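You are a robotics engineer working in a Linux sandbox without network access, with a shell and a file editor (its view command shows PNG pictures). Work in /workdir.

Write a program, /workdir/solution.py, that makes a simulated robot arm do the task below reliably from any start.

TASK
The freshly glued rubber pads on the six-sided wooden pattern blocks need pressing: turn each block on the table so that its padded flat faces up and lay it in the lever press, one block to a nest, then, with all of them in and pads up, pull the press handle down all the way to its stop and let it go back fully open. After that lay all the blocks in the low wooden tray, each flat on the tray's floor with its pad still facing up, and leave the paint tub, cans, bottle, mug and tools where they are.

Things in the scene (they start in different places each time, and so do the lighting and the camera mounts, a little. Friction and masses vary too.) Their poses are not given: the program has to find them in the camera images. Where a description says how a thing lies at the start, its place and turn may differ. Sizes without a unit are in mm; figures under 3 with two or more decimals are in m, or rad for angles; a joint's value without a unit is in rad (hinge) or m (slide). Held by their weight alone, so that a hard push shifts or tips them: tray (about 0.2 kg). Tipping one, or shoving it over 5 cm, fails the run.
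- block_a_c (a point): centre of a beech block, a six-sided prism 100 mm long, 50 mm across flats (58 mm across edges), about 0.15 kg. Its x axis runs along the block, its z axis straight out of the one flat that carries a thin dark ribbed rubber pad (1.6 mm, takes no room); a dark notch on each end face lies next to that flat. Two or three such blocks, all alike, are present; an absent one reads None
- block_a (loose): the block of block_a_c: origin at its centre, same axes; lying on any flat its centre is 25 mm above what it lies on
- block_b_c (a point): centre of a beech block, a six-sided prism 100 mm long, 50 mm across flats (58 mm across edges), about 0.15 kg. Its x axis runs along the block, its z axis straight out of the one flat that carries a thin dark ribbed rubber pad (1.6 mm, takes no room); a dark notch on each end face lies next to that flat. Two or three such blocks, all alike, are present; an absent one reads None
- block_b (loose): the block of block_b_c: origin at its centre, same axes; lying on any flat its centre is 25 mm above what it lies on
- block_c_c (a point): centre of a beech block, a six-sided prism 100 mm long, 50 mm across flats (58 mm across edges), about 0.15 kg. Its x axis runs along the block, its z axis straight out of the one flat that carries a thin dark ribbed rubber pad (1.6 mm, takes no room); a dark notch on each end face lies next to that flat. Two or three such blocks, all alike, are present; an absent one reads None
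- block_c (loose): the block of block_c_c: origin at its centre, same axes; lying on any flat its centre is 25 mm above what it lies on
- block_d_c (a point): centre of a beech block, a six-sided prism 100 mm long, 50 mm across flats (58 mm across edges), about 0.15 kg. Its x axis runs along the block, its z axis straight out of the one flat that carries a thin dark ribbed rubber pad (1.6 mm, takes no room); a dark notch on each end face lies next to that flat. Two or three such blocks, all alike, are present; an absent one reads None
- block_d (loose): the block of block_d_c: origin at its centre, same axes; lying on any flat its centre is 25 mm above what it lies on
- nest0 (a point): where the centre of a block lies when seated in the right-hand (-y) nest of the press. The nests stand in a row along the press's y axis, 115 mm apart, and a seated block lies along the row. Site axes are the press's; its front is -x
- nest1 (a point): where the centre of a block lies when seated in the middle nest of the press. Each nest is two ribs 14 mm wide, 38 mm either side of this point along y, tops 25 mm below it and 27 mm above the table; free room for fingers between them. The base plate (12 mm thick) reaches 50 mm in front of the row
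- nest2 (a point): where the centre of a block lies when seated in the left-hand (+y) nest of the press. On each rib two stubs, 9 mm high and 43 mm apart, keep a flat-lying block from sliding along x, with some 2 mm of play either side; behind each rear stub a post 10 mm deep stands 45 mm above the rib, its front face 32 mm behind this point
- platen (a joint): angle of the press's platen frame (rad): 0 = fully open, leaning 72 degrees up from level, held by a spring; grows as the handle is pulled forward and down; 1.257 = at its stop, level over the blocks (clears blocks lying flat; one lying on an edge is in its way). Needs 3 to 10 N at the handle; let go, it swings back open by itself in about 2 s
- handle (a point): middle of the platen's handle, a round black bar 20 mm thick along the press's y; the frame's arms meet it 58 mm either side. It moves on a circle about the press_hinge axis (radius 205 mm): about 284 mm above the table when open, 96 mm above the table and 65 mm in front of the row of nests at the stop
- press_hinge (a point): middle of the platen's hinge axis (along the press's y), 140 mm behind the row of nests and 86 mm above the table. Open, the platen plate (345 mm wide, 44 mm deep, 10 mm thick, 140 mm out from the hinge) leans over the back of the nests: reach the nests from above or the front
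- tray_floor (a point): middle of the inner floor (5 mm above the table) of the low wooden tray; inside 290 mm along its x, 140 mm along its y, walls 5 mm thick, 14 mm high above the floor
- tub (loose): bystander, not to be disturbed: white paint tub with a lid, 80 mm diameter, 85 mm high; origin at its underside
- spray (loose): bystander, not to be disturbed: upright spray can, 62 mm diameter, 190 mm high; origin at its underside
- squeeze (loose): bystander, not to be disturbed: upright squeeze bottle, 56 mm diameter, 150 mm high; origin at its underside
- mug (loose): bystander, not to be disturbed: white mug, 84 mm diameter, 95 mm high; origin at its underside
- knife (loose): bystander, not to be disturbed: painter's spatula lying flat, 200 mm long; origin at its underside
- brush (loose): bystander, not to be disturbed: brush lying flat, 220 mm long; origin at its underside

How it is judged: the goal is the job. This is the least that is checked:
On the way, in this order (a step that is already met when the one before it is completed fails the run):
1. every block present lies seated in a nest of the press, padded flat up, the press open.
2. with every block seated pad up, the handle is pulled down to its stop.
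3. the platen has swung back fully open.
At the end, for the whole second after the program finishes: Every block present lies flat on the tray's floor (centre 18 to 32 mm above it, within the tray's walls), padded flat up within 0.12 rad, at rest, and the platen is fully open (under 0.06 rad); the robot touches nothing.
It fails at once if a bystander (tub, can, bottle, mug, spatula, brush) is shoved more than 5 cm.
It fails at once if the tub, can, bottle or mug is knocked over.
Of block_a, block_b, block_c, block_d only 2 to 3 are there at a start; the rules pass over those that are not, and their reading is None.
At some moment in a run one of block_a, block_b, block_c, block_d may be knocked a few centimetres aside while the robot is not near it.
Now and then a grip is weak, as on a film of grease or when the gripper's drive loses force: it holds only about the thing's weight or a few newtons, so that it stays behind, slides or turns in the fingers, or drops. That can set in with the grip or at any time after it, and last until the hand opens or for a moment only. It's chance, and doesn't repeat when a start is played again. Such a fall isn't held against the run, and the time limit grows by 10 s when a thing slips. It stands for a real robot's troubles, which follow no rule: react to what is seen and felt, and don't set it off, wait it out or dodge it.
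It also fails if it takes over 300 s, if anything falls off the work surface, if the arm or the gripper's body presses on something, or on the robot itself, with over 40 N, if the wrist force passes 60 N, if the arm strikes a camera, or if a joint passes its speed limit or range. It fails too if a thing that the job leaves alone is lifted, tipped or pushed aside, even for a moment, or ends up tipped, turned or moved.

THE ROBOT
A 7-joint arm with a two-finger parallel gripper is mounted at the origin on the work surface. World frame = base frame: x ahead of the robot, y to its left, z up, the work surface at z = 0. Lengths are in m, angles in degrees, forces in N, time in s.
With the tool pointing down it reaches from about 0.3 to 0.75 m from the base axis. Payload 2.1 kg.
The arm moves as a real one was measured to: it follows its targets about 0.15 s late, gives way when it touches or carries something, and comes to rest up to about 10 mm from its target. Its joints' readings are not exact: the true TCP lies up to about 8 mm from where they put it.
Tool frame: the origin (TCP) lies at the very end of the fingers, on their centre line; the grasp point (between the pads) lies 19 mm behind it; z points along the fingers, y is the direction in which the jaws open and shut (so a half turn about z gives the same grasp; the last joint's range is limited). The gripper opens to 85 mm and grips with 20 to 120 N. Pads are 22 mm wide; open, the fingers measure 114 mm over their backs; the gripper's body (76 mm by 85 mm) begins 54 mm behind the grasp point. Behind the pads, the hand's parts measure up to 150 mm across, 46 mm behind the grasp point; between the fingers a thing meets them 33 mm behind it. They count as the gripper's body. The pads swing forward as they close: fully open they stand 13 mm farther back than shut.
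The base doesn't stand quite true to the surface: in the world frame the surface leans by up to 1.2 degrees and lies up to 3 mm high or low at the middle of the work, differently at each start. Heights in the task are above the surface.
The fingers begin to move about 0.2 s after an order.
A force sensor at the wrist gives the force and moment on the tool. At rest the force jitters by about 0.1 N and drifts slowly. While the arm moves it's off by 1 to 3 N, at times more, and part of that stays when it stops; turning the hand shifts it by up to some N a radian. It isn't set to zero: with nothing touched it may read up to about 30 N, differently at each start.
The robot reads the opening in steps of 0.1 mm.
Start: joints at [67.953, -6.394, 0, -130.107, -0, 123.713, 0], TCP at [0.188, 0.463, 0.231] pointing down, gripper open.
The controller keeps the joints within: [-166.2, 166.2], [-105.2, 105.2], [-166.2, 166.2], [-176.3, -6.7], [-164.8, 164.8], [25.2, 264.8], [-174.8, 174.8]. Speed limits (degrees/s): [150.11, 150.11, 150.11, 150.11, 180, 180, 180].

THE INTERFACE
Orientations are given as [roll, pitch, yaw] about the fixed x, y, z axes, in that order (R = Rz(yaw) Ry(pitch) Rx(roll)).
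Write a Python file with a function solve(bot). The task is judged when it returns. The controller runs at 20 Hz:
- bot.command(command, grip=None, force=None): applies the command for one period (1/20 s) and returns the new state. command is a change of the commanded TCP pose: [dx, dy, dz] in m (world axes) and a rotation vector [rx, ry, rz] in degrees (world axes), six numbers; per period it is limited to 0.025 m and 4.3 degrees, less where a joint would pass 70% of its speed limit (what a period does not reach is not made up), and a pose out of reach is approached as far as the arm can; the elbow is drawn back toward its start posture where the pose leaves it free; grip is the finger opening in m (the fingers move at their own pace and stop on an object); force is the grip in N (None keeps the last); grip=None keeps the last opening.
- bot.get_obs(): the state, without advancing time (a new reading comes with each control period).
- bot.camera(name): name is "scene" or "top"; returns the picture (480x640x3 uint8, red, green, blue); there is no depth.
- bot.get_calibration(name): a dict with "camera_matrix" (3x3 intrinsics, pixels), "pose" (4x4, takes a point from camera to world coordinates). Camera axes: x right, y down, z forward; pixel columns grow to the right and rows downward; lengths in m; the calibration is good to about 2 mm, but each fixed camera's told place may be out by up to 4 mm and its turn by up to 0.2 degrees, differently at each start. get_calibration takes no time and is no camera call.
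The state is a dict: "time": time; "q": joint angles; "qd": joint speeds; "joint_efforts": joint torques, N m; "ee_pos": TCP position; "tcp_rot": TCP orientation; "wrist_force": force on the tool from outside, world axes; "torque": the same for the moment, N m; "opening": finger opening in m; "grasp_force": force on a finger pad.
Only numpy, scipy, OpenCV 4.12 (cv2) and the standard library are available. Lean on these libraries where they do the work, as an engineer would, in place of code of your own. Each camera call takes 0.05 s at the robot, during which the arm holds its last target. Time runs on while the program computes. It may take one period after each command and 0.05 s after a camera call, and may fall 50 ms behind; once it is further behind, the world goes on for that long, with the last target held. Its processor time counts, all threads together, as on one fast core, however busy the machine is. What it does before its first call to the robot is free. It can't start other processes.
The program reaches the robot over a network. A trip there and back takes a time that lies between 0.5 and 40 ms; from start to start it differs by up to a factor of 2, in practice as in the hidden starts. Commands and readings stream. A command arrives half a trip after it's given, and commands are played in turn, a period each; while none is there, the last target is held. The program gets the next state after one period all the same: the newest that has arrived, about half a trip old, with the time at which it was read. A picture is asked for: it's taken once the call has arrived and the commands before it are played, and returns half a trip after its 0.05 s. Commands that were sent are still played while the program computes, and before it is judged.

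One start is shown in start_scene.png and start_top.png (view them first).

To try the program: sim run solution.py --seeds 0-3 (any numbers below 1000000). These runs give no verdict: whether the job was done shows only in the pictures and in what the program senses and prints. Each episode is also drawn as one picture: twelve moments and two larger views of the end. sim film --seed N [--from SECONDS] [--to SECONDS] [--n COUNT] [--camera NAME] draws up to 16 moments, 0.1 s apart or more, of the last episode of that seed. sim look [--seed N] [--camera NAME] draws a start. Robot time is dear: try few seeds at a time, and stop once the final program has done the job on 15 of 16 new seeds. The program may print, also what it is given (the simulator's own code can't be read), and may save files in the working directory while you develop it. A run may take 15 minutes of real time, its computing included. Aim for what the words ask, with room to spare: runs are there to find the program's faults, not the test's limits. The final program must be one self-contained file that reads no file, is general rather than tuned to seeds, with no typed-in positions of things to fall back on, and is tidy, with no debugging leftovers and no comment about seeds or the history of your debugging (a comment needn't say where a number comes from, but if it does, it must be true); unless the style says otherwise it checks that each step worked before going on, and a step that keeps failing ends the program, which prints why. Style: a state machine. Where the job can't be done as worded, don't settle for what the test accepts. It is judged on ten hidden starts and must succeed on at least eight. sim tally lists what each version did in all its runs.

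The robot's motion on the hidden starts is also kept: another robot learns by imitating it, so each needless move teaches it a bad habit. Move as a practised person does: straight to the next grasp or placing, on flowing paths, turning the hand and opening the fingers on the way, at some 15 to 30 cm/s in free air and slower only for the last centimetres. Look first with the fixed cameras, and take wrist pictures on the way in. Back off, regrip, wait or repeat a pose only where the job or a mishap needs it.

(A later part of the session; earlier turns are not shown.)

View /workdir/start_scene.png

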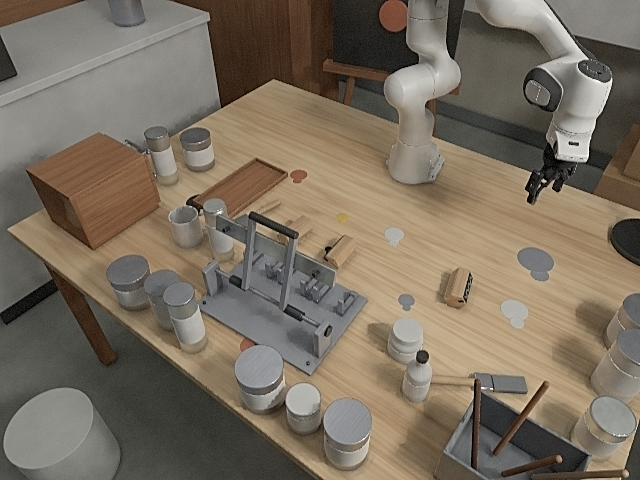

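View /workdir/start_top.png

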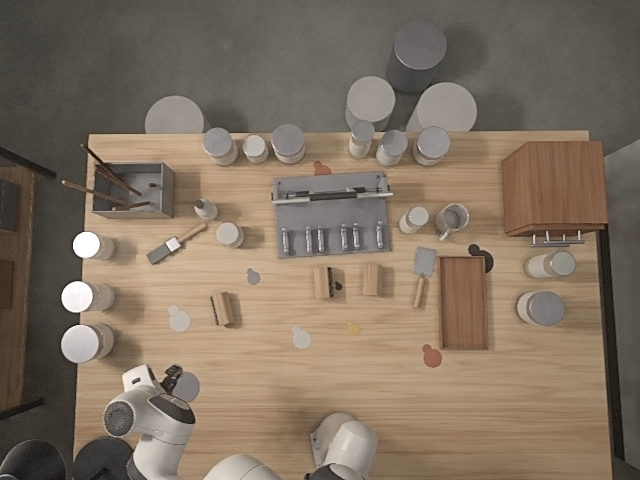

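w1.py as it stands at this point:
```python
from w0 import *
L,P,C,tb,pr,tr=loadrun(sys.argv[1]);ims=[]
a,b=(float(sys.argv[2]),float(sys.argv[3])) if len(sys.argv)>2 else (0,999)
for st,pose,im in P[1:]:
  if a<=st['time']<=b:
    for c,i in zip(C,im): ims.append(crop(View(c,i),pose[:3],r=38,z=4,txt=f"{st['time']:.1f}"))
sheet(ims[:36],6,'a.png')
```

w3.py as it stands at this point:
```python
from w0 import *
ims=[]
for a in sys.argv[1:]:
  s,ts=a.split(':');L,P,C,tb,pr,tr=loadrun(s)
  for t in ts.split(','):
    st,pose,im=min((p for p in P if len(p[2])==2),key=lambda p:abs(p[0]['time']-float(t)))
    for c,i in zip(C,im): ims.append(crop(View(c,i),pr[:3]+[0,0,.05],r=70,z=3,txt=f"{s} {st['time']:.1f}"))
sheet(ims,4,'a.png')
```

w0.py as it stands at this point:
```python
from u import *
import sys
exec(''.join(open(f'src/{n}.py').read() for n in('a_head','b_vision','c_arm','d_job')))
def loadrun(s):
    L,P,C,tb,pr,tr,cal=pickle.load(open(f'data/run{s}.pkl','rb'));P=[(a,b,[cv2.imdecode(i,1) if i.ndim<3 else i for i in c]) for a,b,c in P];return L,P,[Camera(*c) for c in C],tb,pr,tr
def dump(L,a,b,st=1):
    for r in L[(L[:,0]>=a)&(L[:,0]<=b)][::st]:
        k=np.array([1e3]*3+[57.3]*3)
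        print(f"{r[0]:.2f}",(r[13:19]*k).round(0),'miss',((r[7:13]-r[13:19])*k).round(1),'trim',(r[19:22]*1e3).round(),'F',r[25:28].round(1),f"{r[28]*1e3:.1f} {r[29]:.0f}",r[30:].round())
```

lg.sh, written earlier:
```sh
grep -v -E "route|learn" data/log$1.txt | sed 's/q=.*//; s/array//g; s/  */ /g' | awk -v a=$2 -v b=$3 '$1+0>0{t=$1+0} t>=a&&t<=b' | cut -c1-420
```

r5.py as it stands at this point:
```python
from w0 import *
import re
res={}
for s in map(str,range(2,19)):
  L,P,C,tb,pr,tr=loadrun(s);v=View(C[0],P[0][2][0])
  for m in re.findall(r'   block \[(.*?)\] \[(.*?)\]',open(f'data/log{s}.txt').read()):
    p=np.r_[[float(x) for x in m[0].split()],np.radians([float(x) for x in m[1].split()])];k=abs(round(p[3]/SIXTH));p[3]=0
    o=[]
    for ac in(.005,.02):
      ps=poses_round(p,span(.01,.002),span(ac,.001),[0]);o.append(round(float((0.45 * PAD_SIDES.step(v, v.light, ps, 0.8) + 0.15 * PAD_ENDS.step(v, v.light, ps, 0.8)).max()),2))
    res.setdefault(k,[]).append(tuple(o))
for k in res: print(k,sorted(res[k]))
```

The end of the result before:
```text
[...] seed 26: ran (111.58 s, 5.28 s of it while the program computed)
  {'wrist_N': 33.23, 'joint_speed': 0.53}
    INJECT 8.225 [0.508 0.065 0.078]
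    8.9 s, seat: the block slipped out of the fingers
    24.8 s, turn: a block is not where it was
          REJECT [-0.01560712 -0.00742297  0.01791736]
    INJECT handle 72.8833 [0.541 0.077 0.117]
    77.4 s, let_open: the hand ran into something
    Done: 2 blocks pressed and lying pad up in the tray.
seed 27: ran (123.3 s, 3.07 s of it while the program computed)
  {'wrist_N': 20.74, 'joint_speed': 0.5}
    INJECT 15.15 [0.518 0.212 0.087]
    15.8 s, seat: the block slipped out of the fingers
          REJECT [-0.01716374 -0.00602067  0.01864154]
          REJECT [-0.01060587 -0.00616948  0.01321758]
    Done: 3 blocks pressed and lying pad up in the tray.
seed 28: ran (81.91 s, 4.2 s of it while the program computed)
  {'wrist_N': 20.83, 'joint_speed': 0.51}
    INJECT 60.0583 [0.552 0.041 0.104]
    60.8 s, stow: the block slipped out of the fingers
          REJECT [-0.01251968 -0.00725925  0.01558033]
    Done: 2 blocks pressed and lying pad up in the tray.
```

```bash
cd /workdir; bash lg.sh 25 44 69; echo; bash lg.sh 24 25 46|grep -v seated; echo;  bash lg.sh 26 8 30|grep -v seated; bash lg.sh 26 70 83; python3 w1.py 25 46 70; cp a.png b.png; python3 w3.py 24:29,35,42 26:11,24.8,27,74,80
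```

View /workdir/b.png

View /workdir/a.png

```text
 45.83 choose 
 grip [ 0.429 -0.138 0.025] [-30. 0. 10.] 0.08 pad -30 cost 0.24
 45.83 pick 
 before close [ 0.8 -1. -1.8 -0.3 -0. -0.1]
 closed 0.049077 52.55847536958754 [ 3.6 -2.8 2.1 -0.3 -0.4 -0.2]
 49.33 seat 
 held 0.12 along 9.3 across -13.3 yaw -5.6
 53.0 s, seat: the block in the hand is not seen pad up
 52.98 recover 
 52.98 turn 
 lowered True [-1.3 1.4 -2.6 0.1 0. -0. ] 0.049077
 seated y0.19 0.54 [-0. 0.6] yaw 1.0
 follow 1 unseen 5.4
 56.74 choose 
 grip [ 0.453 -0.103 0.025] [ 30. 0. -42.] 0.08 pad -30 cost 0.0
 56.74 pick 
 before close [-2.6 4.1 -2.2 0. 0.5 0. ]
 closed 0.049077 53.312200990039855 [-0.8 3.7 0.4 0.1 0.1 -0. ]
 58.19 seat 
 held 0.16 along -27.1 across 7.2 yaw 2.5
 60.9 s, seat: the block in the hand is not seen pad up
 60.89 recover 
 60.89 turn 
 lowered True [-2.8 2.7 -0.9 0.1 0.1 0. ] 0.049077
 seated y0.19 0.54 [-0. 0.6] yaw 1.0
 follow 1 unseen 5.2
 64.45 choose 
 grip [ 0.451 -0.101 0.025] [ 30. 0. -42.] 0.08 pad -30 cost 0.0
 64.45 pick 
 before close [-4.3 2.8 -2.4 -0.2 0.5 -0. ]
 closed 0.049077 52.674507102929056 [-2.5 3.7 0.6 0.1 0.2 0.1]
 65.85 seat 
 held 0.15 along -27.3 across 5.4 yaw -0.5
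 68.5 s, seat: the block in the hand is not seen pad up
 68.55 recover 
 68.55 turn 
 lowered True [-3.6 1.3 2.5 0.1 0.3 -0. ] 0.048944
 seated y0.19 0.54 [-0.4 0.9] yaw 1.5
 follow 1 unseen 5.2

 26.4 s, seat: the block slipped out of the fingers
 26.45 recover 
 REJECT [-0.0079761 -0.00909111 0.01271099]
 found []
 found [(0.46, 0, ([ 0.253, -0.378, 0.025]), ([ 0., 0., -94.])), (0.37, 0, ([ 0.522, -0.382, 0.025]), ([ 0., 0., 20.])), (0.35, 0, ([ 0.583, -0.279, 0.025]), ([ 0., 0., -89.])), (0.37, 0, ([ 0.47 , -0.129, 0.025]), ([ 0., 0., -37.]))]
 found [(0.47, 0, ([ 0.512, -0.374, 0.032]), ([11., 0., -2.]))]
 found []
 found [(0.65, 1, ([ 0.397, -0.162, 0.025]), ([ 0., 0., -33.])), (0.42, 0, ([ 0.255, -0.378, 0.025]), ([ 0., 0., -90.])), (0.34, 0, ([ 0.583, -0.279, 0.025]), ([ 0., 0., -89.]))]
 found [(0.65, 1, ([ 0.397, -0.162, 0.025]), ([ 0., 0., -33.])), (0.39, 0, ([ 0.304, -0.301, 0.034]), ([ 15., -2., -75.]))]
 platen -0.007
 34.46 choose 
 grip [ 0.397 -0.162 0.025] [-30. 0. -33.] 0.08 pad -150 cost 0.76
 34.46 reach 
 follow 1 unseen 5.5
 37.61 pick 
 before close [ 0.5 1.3 0.7 -0.1 0.1 0. ]
 closed 0.000266 19.331070330517832 [ 5.6 1.6 28.2 -0.5 -0.7 0.8]
 39.8 s, pick: the jaws closed to 0 mm instead of on a block
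 39.81 recover 
 found []
 found [(0.66, 1, ([ 0.4 , -0.189, 0.025]), ([ 0., 0., -28.])), (0.37, 0, ([ 0.545, -0.309, 0.025]), ([ 0., 0., -80.])), (0.37, 0, ([ 0.422, -0.454, 0.025]), ([ 0., 0., -90.]))]
 platen -0.007
 42.93 choose 
 grip [ 0.4 -0.189 0.025] [-30. 0. -28.] 0.08 pad -150 cost 0.42
 42.93 reach 
 follow 1 unseen 5.9
 44.58 pick 
 before close [ 0.3 0.8 -4.3 0.1 -0. -0. ]
 closed 0.048944 54.82524720020592 [ 2.8 -4.2 2.8 -0.4 -0.5 -0.4]

 8.9 s, seat: the block slipped out of the fingers
 8.93 recover 
 follow 1 sight 18 0.68>0.64>0.64 d=[-0.9 0. -2.3] k=0 press=[-137.5 -200.6 25. ]
 found []
 found [(0.4, 0, ([ 0.548, -0.542, 0.025]), ([ 0., 0., -89.]))]
 found [(0.38, 0, ([ 0.475, -0.227, 0.033]), ([-2., 0., -7.])), (0.41, 0, ([ 0.434, -0.241, 0.038]), ([ 4., -8., -4.]))]
 follow 1 sight 18 0.64>0.68>0.68 d=[ 0. -0.9 0.1] k=0 press=[-137.5 -201.5 25. ]
 found []
 found [(0.7, 1, ([0.472, 0.088, 0.025]), ([ 0., 0., 58.])), (0.41, 0, ([ 0.556, -0.543, 0.025]), ([ 0., 0., -89.]))]
 platen -0.003
 16.23 choose 
 grip [0.472 0.088 0.025] [-30. 0. 58.] 0.08 pad -90 cost 0.69
 16.23 reach 
 follow 0 sight 17 0.70>0.74>0.74 d=[-0.9 0. 0. ] k=0 press=[-127.9 17.3 25. ]
 follow 1 sight 18 0.68>0.70>0.70 d=[0.9 0.9 0.8] k=0 press=[-136.6 -200.6 25. ]
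 19.13 pick 
 before close [-1. 0.3 -1.6 -0.2 0.1 -0. ]
 closed 0.048944 57.83422532491386 [ 3.6 0.6 3.6 -0.4 -0.6 -0.2]
 21.28 turn 
 lowered True [-1.9 3.9 -1.5 0.3 -0.2 0. ] 0.048944
 follow 0 sight 10 0.60>0.69>0.69 d=[-4. -1.5 0. ] k=0 press=[-174. 50.7 25. ]
 follow 1 sight 17 0.70>0.44>0.44 d=[ 2.5 1. -3.6] k=0 press=[-134.1 -199.6 25. ]
 24.8 s, turn: a block is not where it was
 24.84 recover 
 follow 0 sight 17 0.69>0.78>0.78 d=[ 0. -0.9 0.8] k=0 press=[-174. 49.8 25. ]
 found []
 found [(0.48, 1, ([ 0.464, -0.131, 0.025]), ([ 0., 0., -3.])), (0.42, 0, ([ 0.555, -0.542, 0.025]), ([ 0., 0., -90.])), (0.48, 1, ([ 0.464, -0.131, 0.025]), ([ 0., 0., -2.]))]
 found [(0.42, 0, ([ 0.485, -0.222, 0.037]), ([-13., 0., -1.])), (0.49, 1, ([ 0.424, -0.364, 0.032]), ([ 7., 0., -3.])), (0.34, 0, ([ 0.403, -0.245, 0.037]), ([-2., 6., -3.]))]
 follow 0 sight 30 0.78>0.83>0.83 d=[ 0.1 1. -0.8] k=0 press=[-173.9 50.8 25. ]
 found []
 found [(0.69, 1, ([ 0.464, -0.131, 0.025]), ([ 0., 0., -1.])), (0.42, 0, ([ 0.556, -0.541, 0.025]), ([ 0., 0., -90.])), (0.69, 1, ([ 0.464, -0.131, 0.025]), ([ 0., 0., -1.]))]
 platen -0.003
 71.28 pull 
 INJECT handle 72.8833 [0.541 0.077 0.117]
 platen 1.265
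 stop True [ 2.9 -2.6 -17.6 0.3 0.1 -0.1] [-4.4 -2.5 -1.1 6.5 12.9 10.1 3. 6.4 5.5 1.5 1.6 2.2 3.9 3.7
 74.69 let_open 
 77.4 s, let_open: the hand ran into something
 77.39 recover 
 platen 0.065
 seated y-0.04 0.51 [-0.7 -0.9] yaw -1.0
 platen -0.003
 79.60 choose 
 79.60 take_handle 
 seated y-0.04 0.47 [-2.4 0.2] yaw 0.6
 handle 0.018221 [ 0.1 -0. 1.5 0.2 -0. -0.2]
 82.60 pull 
 platen 1.265
 stop True [-0.1 5. -3.4 -0.1 0.3 -0. ] [-1.6 1.6 3.2 9.4 17.3 8.7 7.4 4.9 7.7 7.6 6. 7.3 16. 15.6] 0.018221
```

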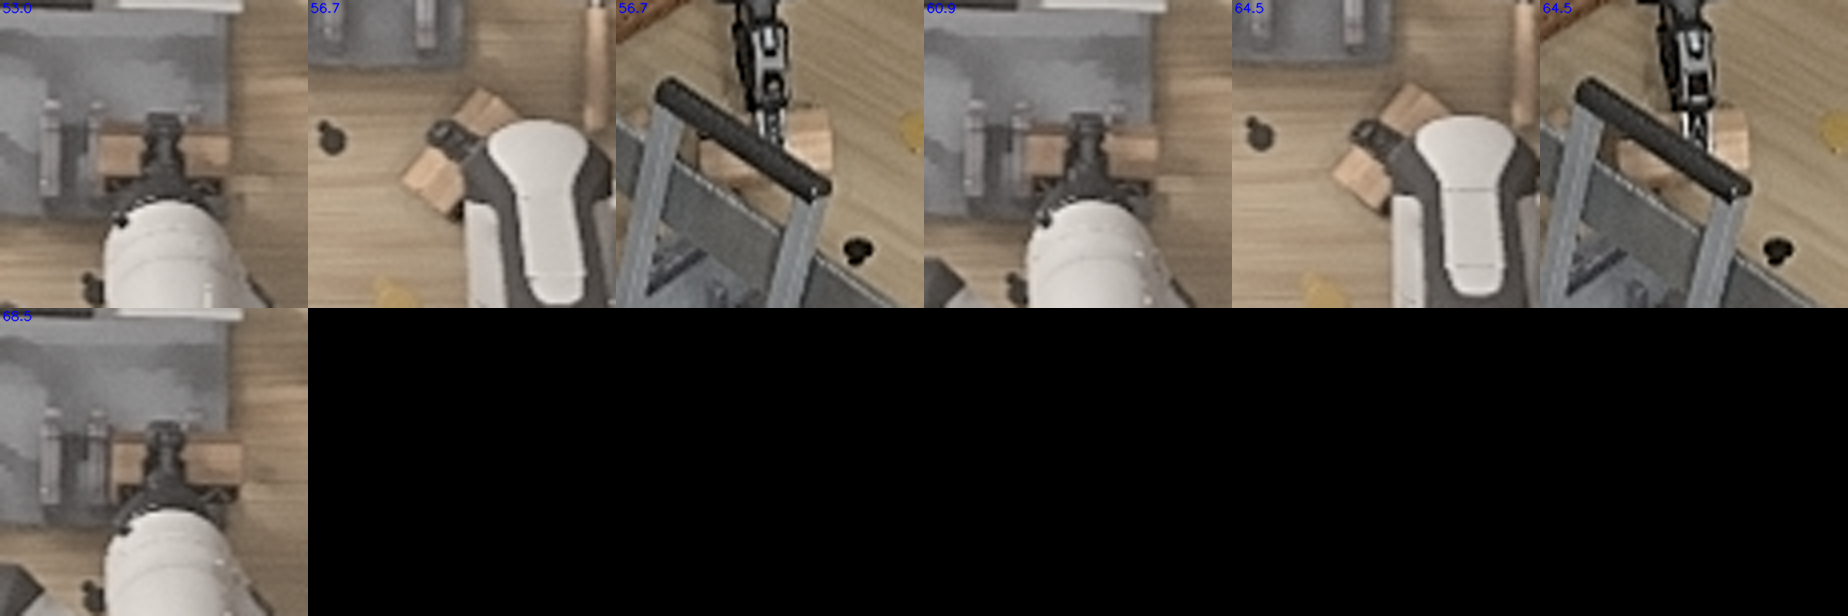

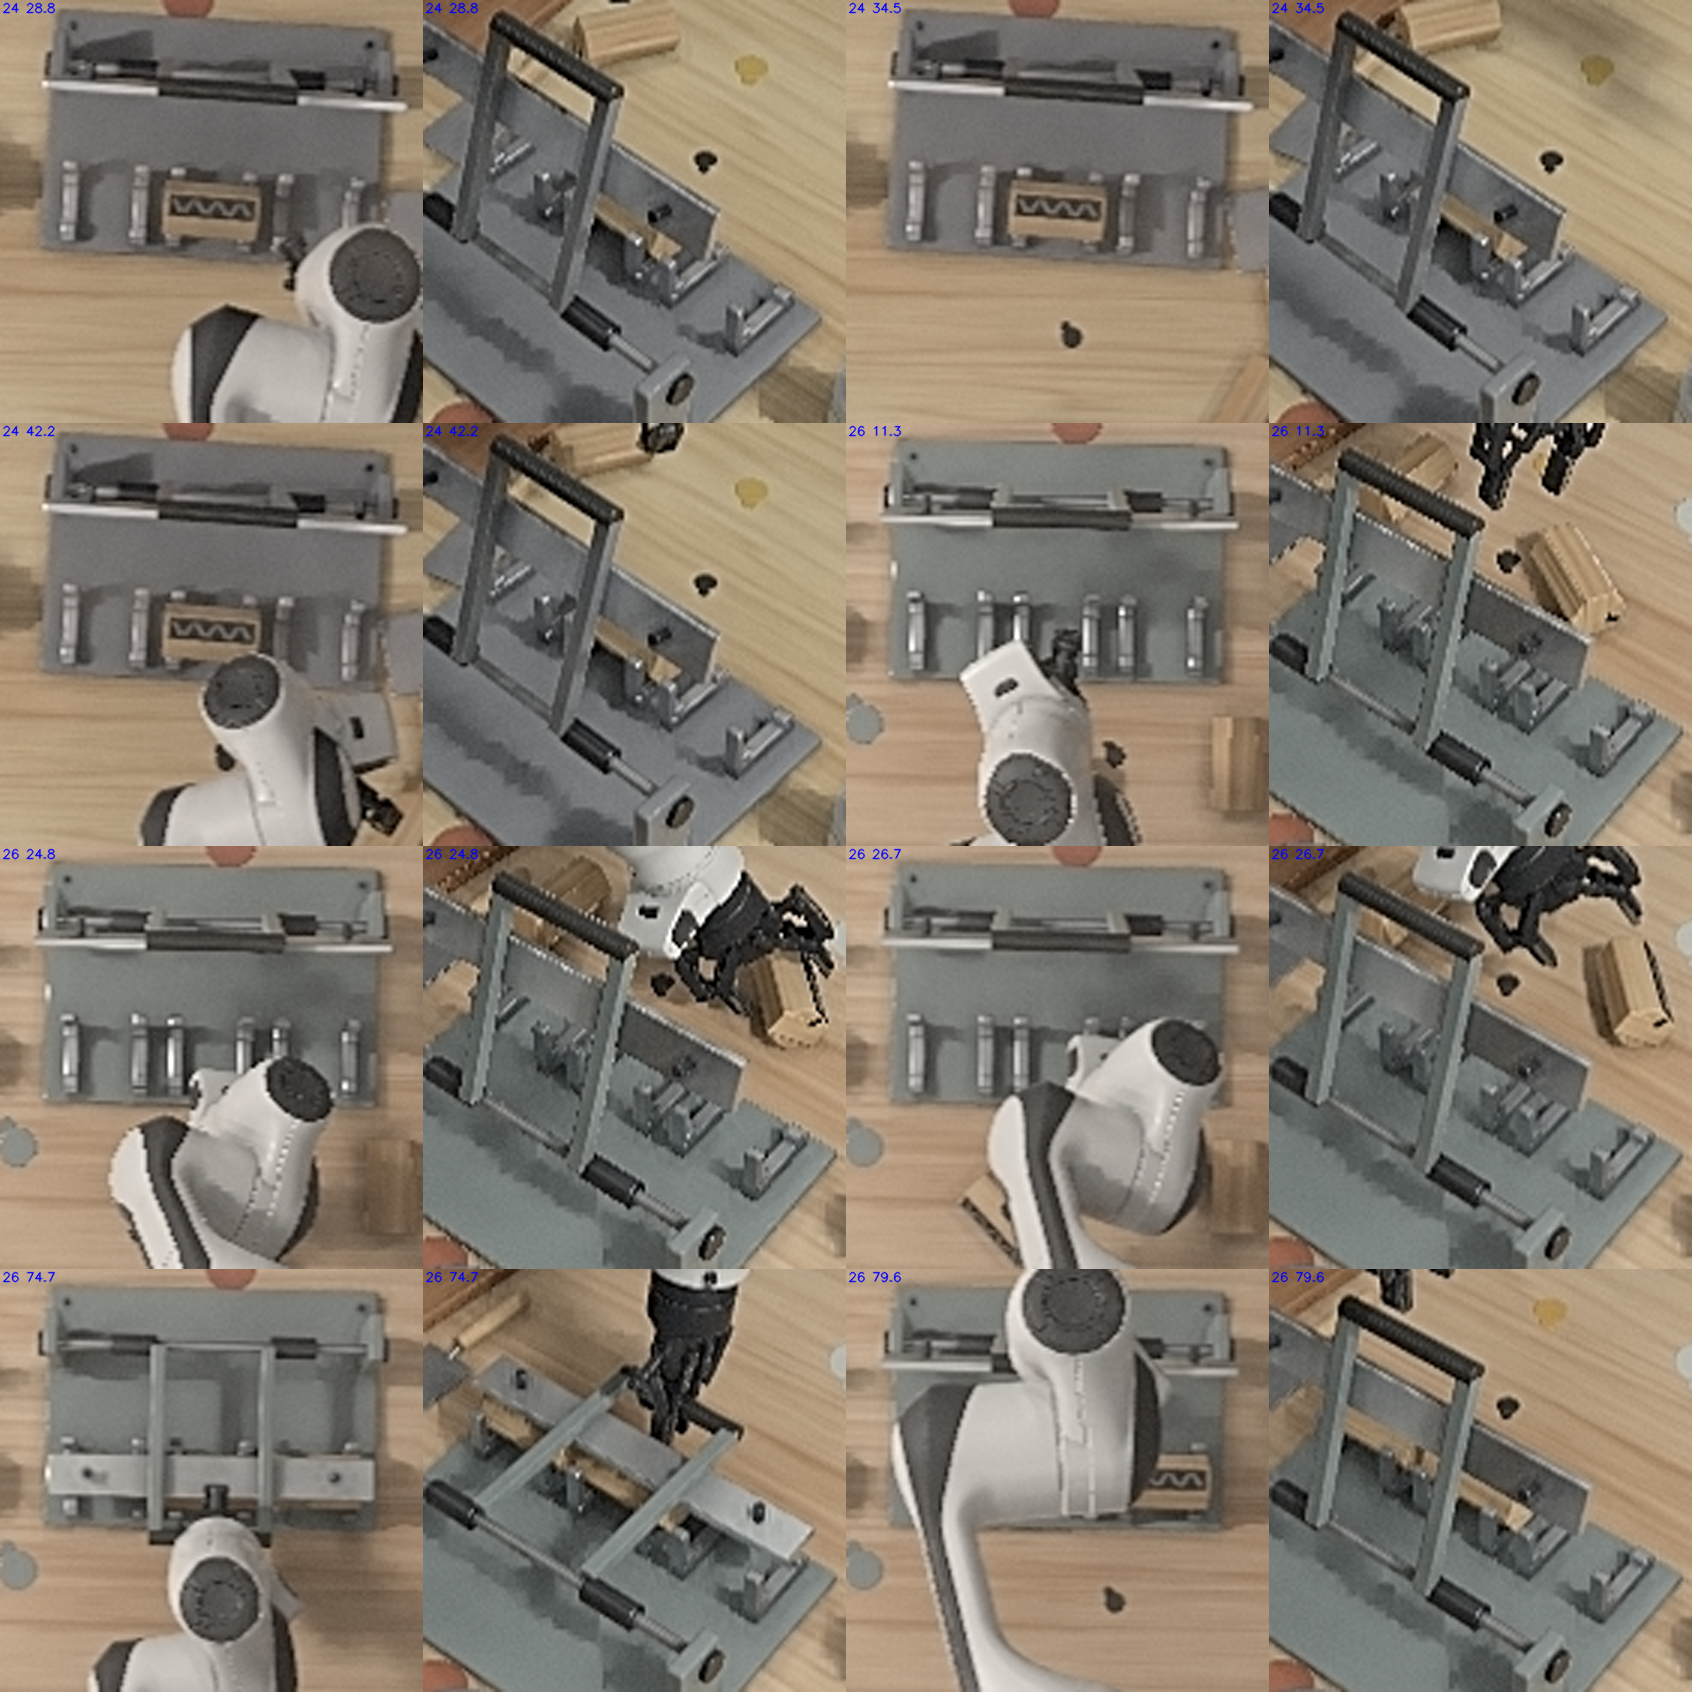

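```bash
cd /workdir; bash lg.sh 25 0 46 | grep -E "block \[|grip|follow 1"; python3 - <<'E'
from w0 import *
import re
for s in range(5,19):
  L=loadrun(s)[0];log=open(f'data/log{s}.txt').read();t=float(re.findall(r'([\d.]+) let_open q',log)[-1])
  m=(L[:,0]>t-3)&(L[:,0]<t+3.2);print(s,np.linalg.norm(L[m,25:28]-L[0,25:28],axis=1)[::4].round().astype(int).tolist())
E
```

```text
 block [0.452 0.347 0.025] [-60. 0. 6.]
 block [ 0.42 -0.16 0.025] [-180. 0. 16.]
 grip [0.452 0.347 0.025] [-30. 0. 6.] 0.08 pad -30 cost 0.75
 follow 1 sight 19 0.70>0.69>0.69 d=[0.9 0.9 0.8] k=0 press=[-150. -239.5 25. ]
 follow 1 sight 19 0.69>0.70>0.70 d=[0. 0. 0.] k=0 press=[-150. -239.5 25. ]
 grip [0.479 0.295 0.025] [-30. 0. -16.] 0.08 pad 30 cost 0.49
 follow 1 sight 19 0.70>0.70>0.70 d=[0. 0. 0.] k=0 press=[-150. -239.5 25. ]
 follow 1 sight 19 0.70>0.69>0.69 d=[0. 0. 0.] k=0 press=[-150. -239.5 25. ]
 grip [0.465 0.279 0.025] [ 30. 0. -14.] 0.08 pad 30 cost 0.58
 follow 1 sight 19 0.69>0.71>0.71 d=[0. 0. 0.] k=0 press=[-150. -239.5 25. ]
 follow 1 sight 19 0.71>0.71>0.71 d=[-0.9 -0.9 -0.8] k=0 press=[-150.9 -240.4 25. ]
 grip [ 0.42 -0.16 0.025] [-30. 0. 16.] 0.08 pad -150 cost 0.79
 follow 1 sight 11 0.71>0.70>0.70 d=[0. 2.5 1.7] k=0 press=[-151. -237.9 25. ]
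 follow 1 unseen 4.5
 grip [ 0.426 -0.139 0.025] [-30. 0. 10.] 0.08 pad -90 cost 0.24
 follow 1 unseen 5.5
 grip [ 0.429 -0.138 0.025] [-30. 0. 10.] 0.08 pad -30 cost 0.24
5 [2, 6, 3, 5, 9, 14, 11, 12, 13, 10, 10, 11, 12, 14, 22, 9, 6, 7, 9, 7, 7, 5, 6, 7, 5, 5, 5, 6, 2, 2]
6 [6, 3, 4, 8, 10, 16, 11, 12, 10, 11, 11, 9, 15, 18, 23, 11, 9, 10, 10, 10, 12, 9, 10, 6, 7, 6, 6, 6, 1, 2]
7 [4, 6, 9, 13, 8, 15, 12, 9, 11, 10, 12, 11, 19, 19, 23, 11, 13, 10, 11, 10, 9, 9, 8, 8, 7, 7, 6, 6, 2, 2]
8 [3, 3, 4, 7, 10, 15, 24, 14, 12, 12, 14, 10, 13, 14, 24, 10, 9, 8, 9, 7, 12, 8, 17, 9, 8, 7, 7, 6, 3, 3]
9 [2, 2, 2, 1, 4, 14, 16, 10, 8, 8, 9, 12, 11, 9, 20, 9, 4, 2, 4, 3, 12, 5, 3, 3, 6, 7, 5, 6, 2, 2]
10 [1, 1, 4, 7, 11, 16, 11, 10, 10, 11, 9, 10, 13, 19, 23, 10, 7, 6, 10, 7, 11, 4, 6, 8, 7, 7, 7, 7, 3, 1]
11 [1, 1, 2, 3, 6, 10, 17, 11, 15, 13, 10, 12, 11, 9, 22, 10, 8, 8, 10, 7, 8, 7, 9, 8, 7, 7, 7, 6, 3, 1]
12 [1, 4, 3, 6, 10, 12, 15, 12, 11, 11, 10, 12, 11, 12, 19, 13, 9, 7, 7, 7, 5, 7, 9, 3, 3, 3, 2, 4, 4, 1]
13 [2, 2, 3, 6, 9, 15, 12, 13, 12, 10, 10, 11, 12, 12, 21, 8, 6, 4, 5, 6, 7, 4, 5, 4, 3, 3, 3, 2, 4, 2]
14 [10, 5, 5, 9, 10, 20, 19, 14, 14, 11, 11, 13, 13, 21, 23, 21, 9, 4, 8, 9, 14, 5, 4, 6, 5, 4, 4, 4, 4, 0]
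15 [1, 2, 6, 10, 12, 21, 15, 13, 15, 13, 12, 9, 22, 21, 26, 10, 7, 2, 7, 4, 6, 6, 6, 1, 6, 5, 6, 6, 2, 1]
16 [2, 2, 3, 5, 8, 13, 12, 10, 12, 10, 9, 9, 12, 10, 22, 8, 6, 5, 3, 5, 4, 3, 4, 15, 3, 14, 3, 3, 2, 2]
17 [1, 6, 4, 6, 11, 12, 15, 14, 12, 13, 10, 9, 12, 12, 22, 8, 4, 2, 4, 2, 2, 2, 14, 2, 3, 3, 13, 2, 2, 1]
18 [2, 2, 2, 5, 9, 13, 20, 15, 20, 11, 11, 7, 12, 9, 23, 10, 7, 8, 6, 10, 10, 2, 3, 16, 2, 4, 4, 4, 3, 2]
```

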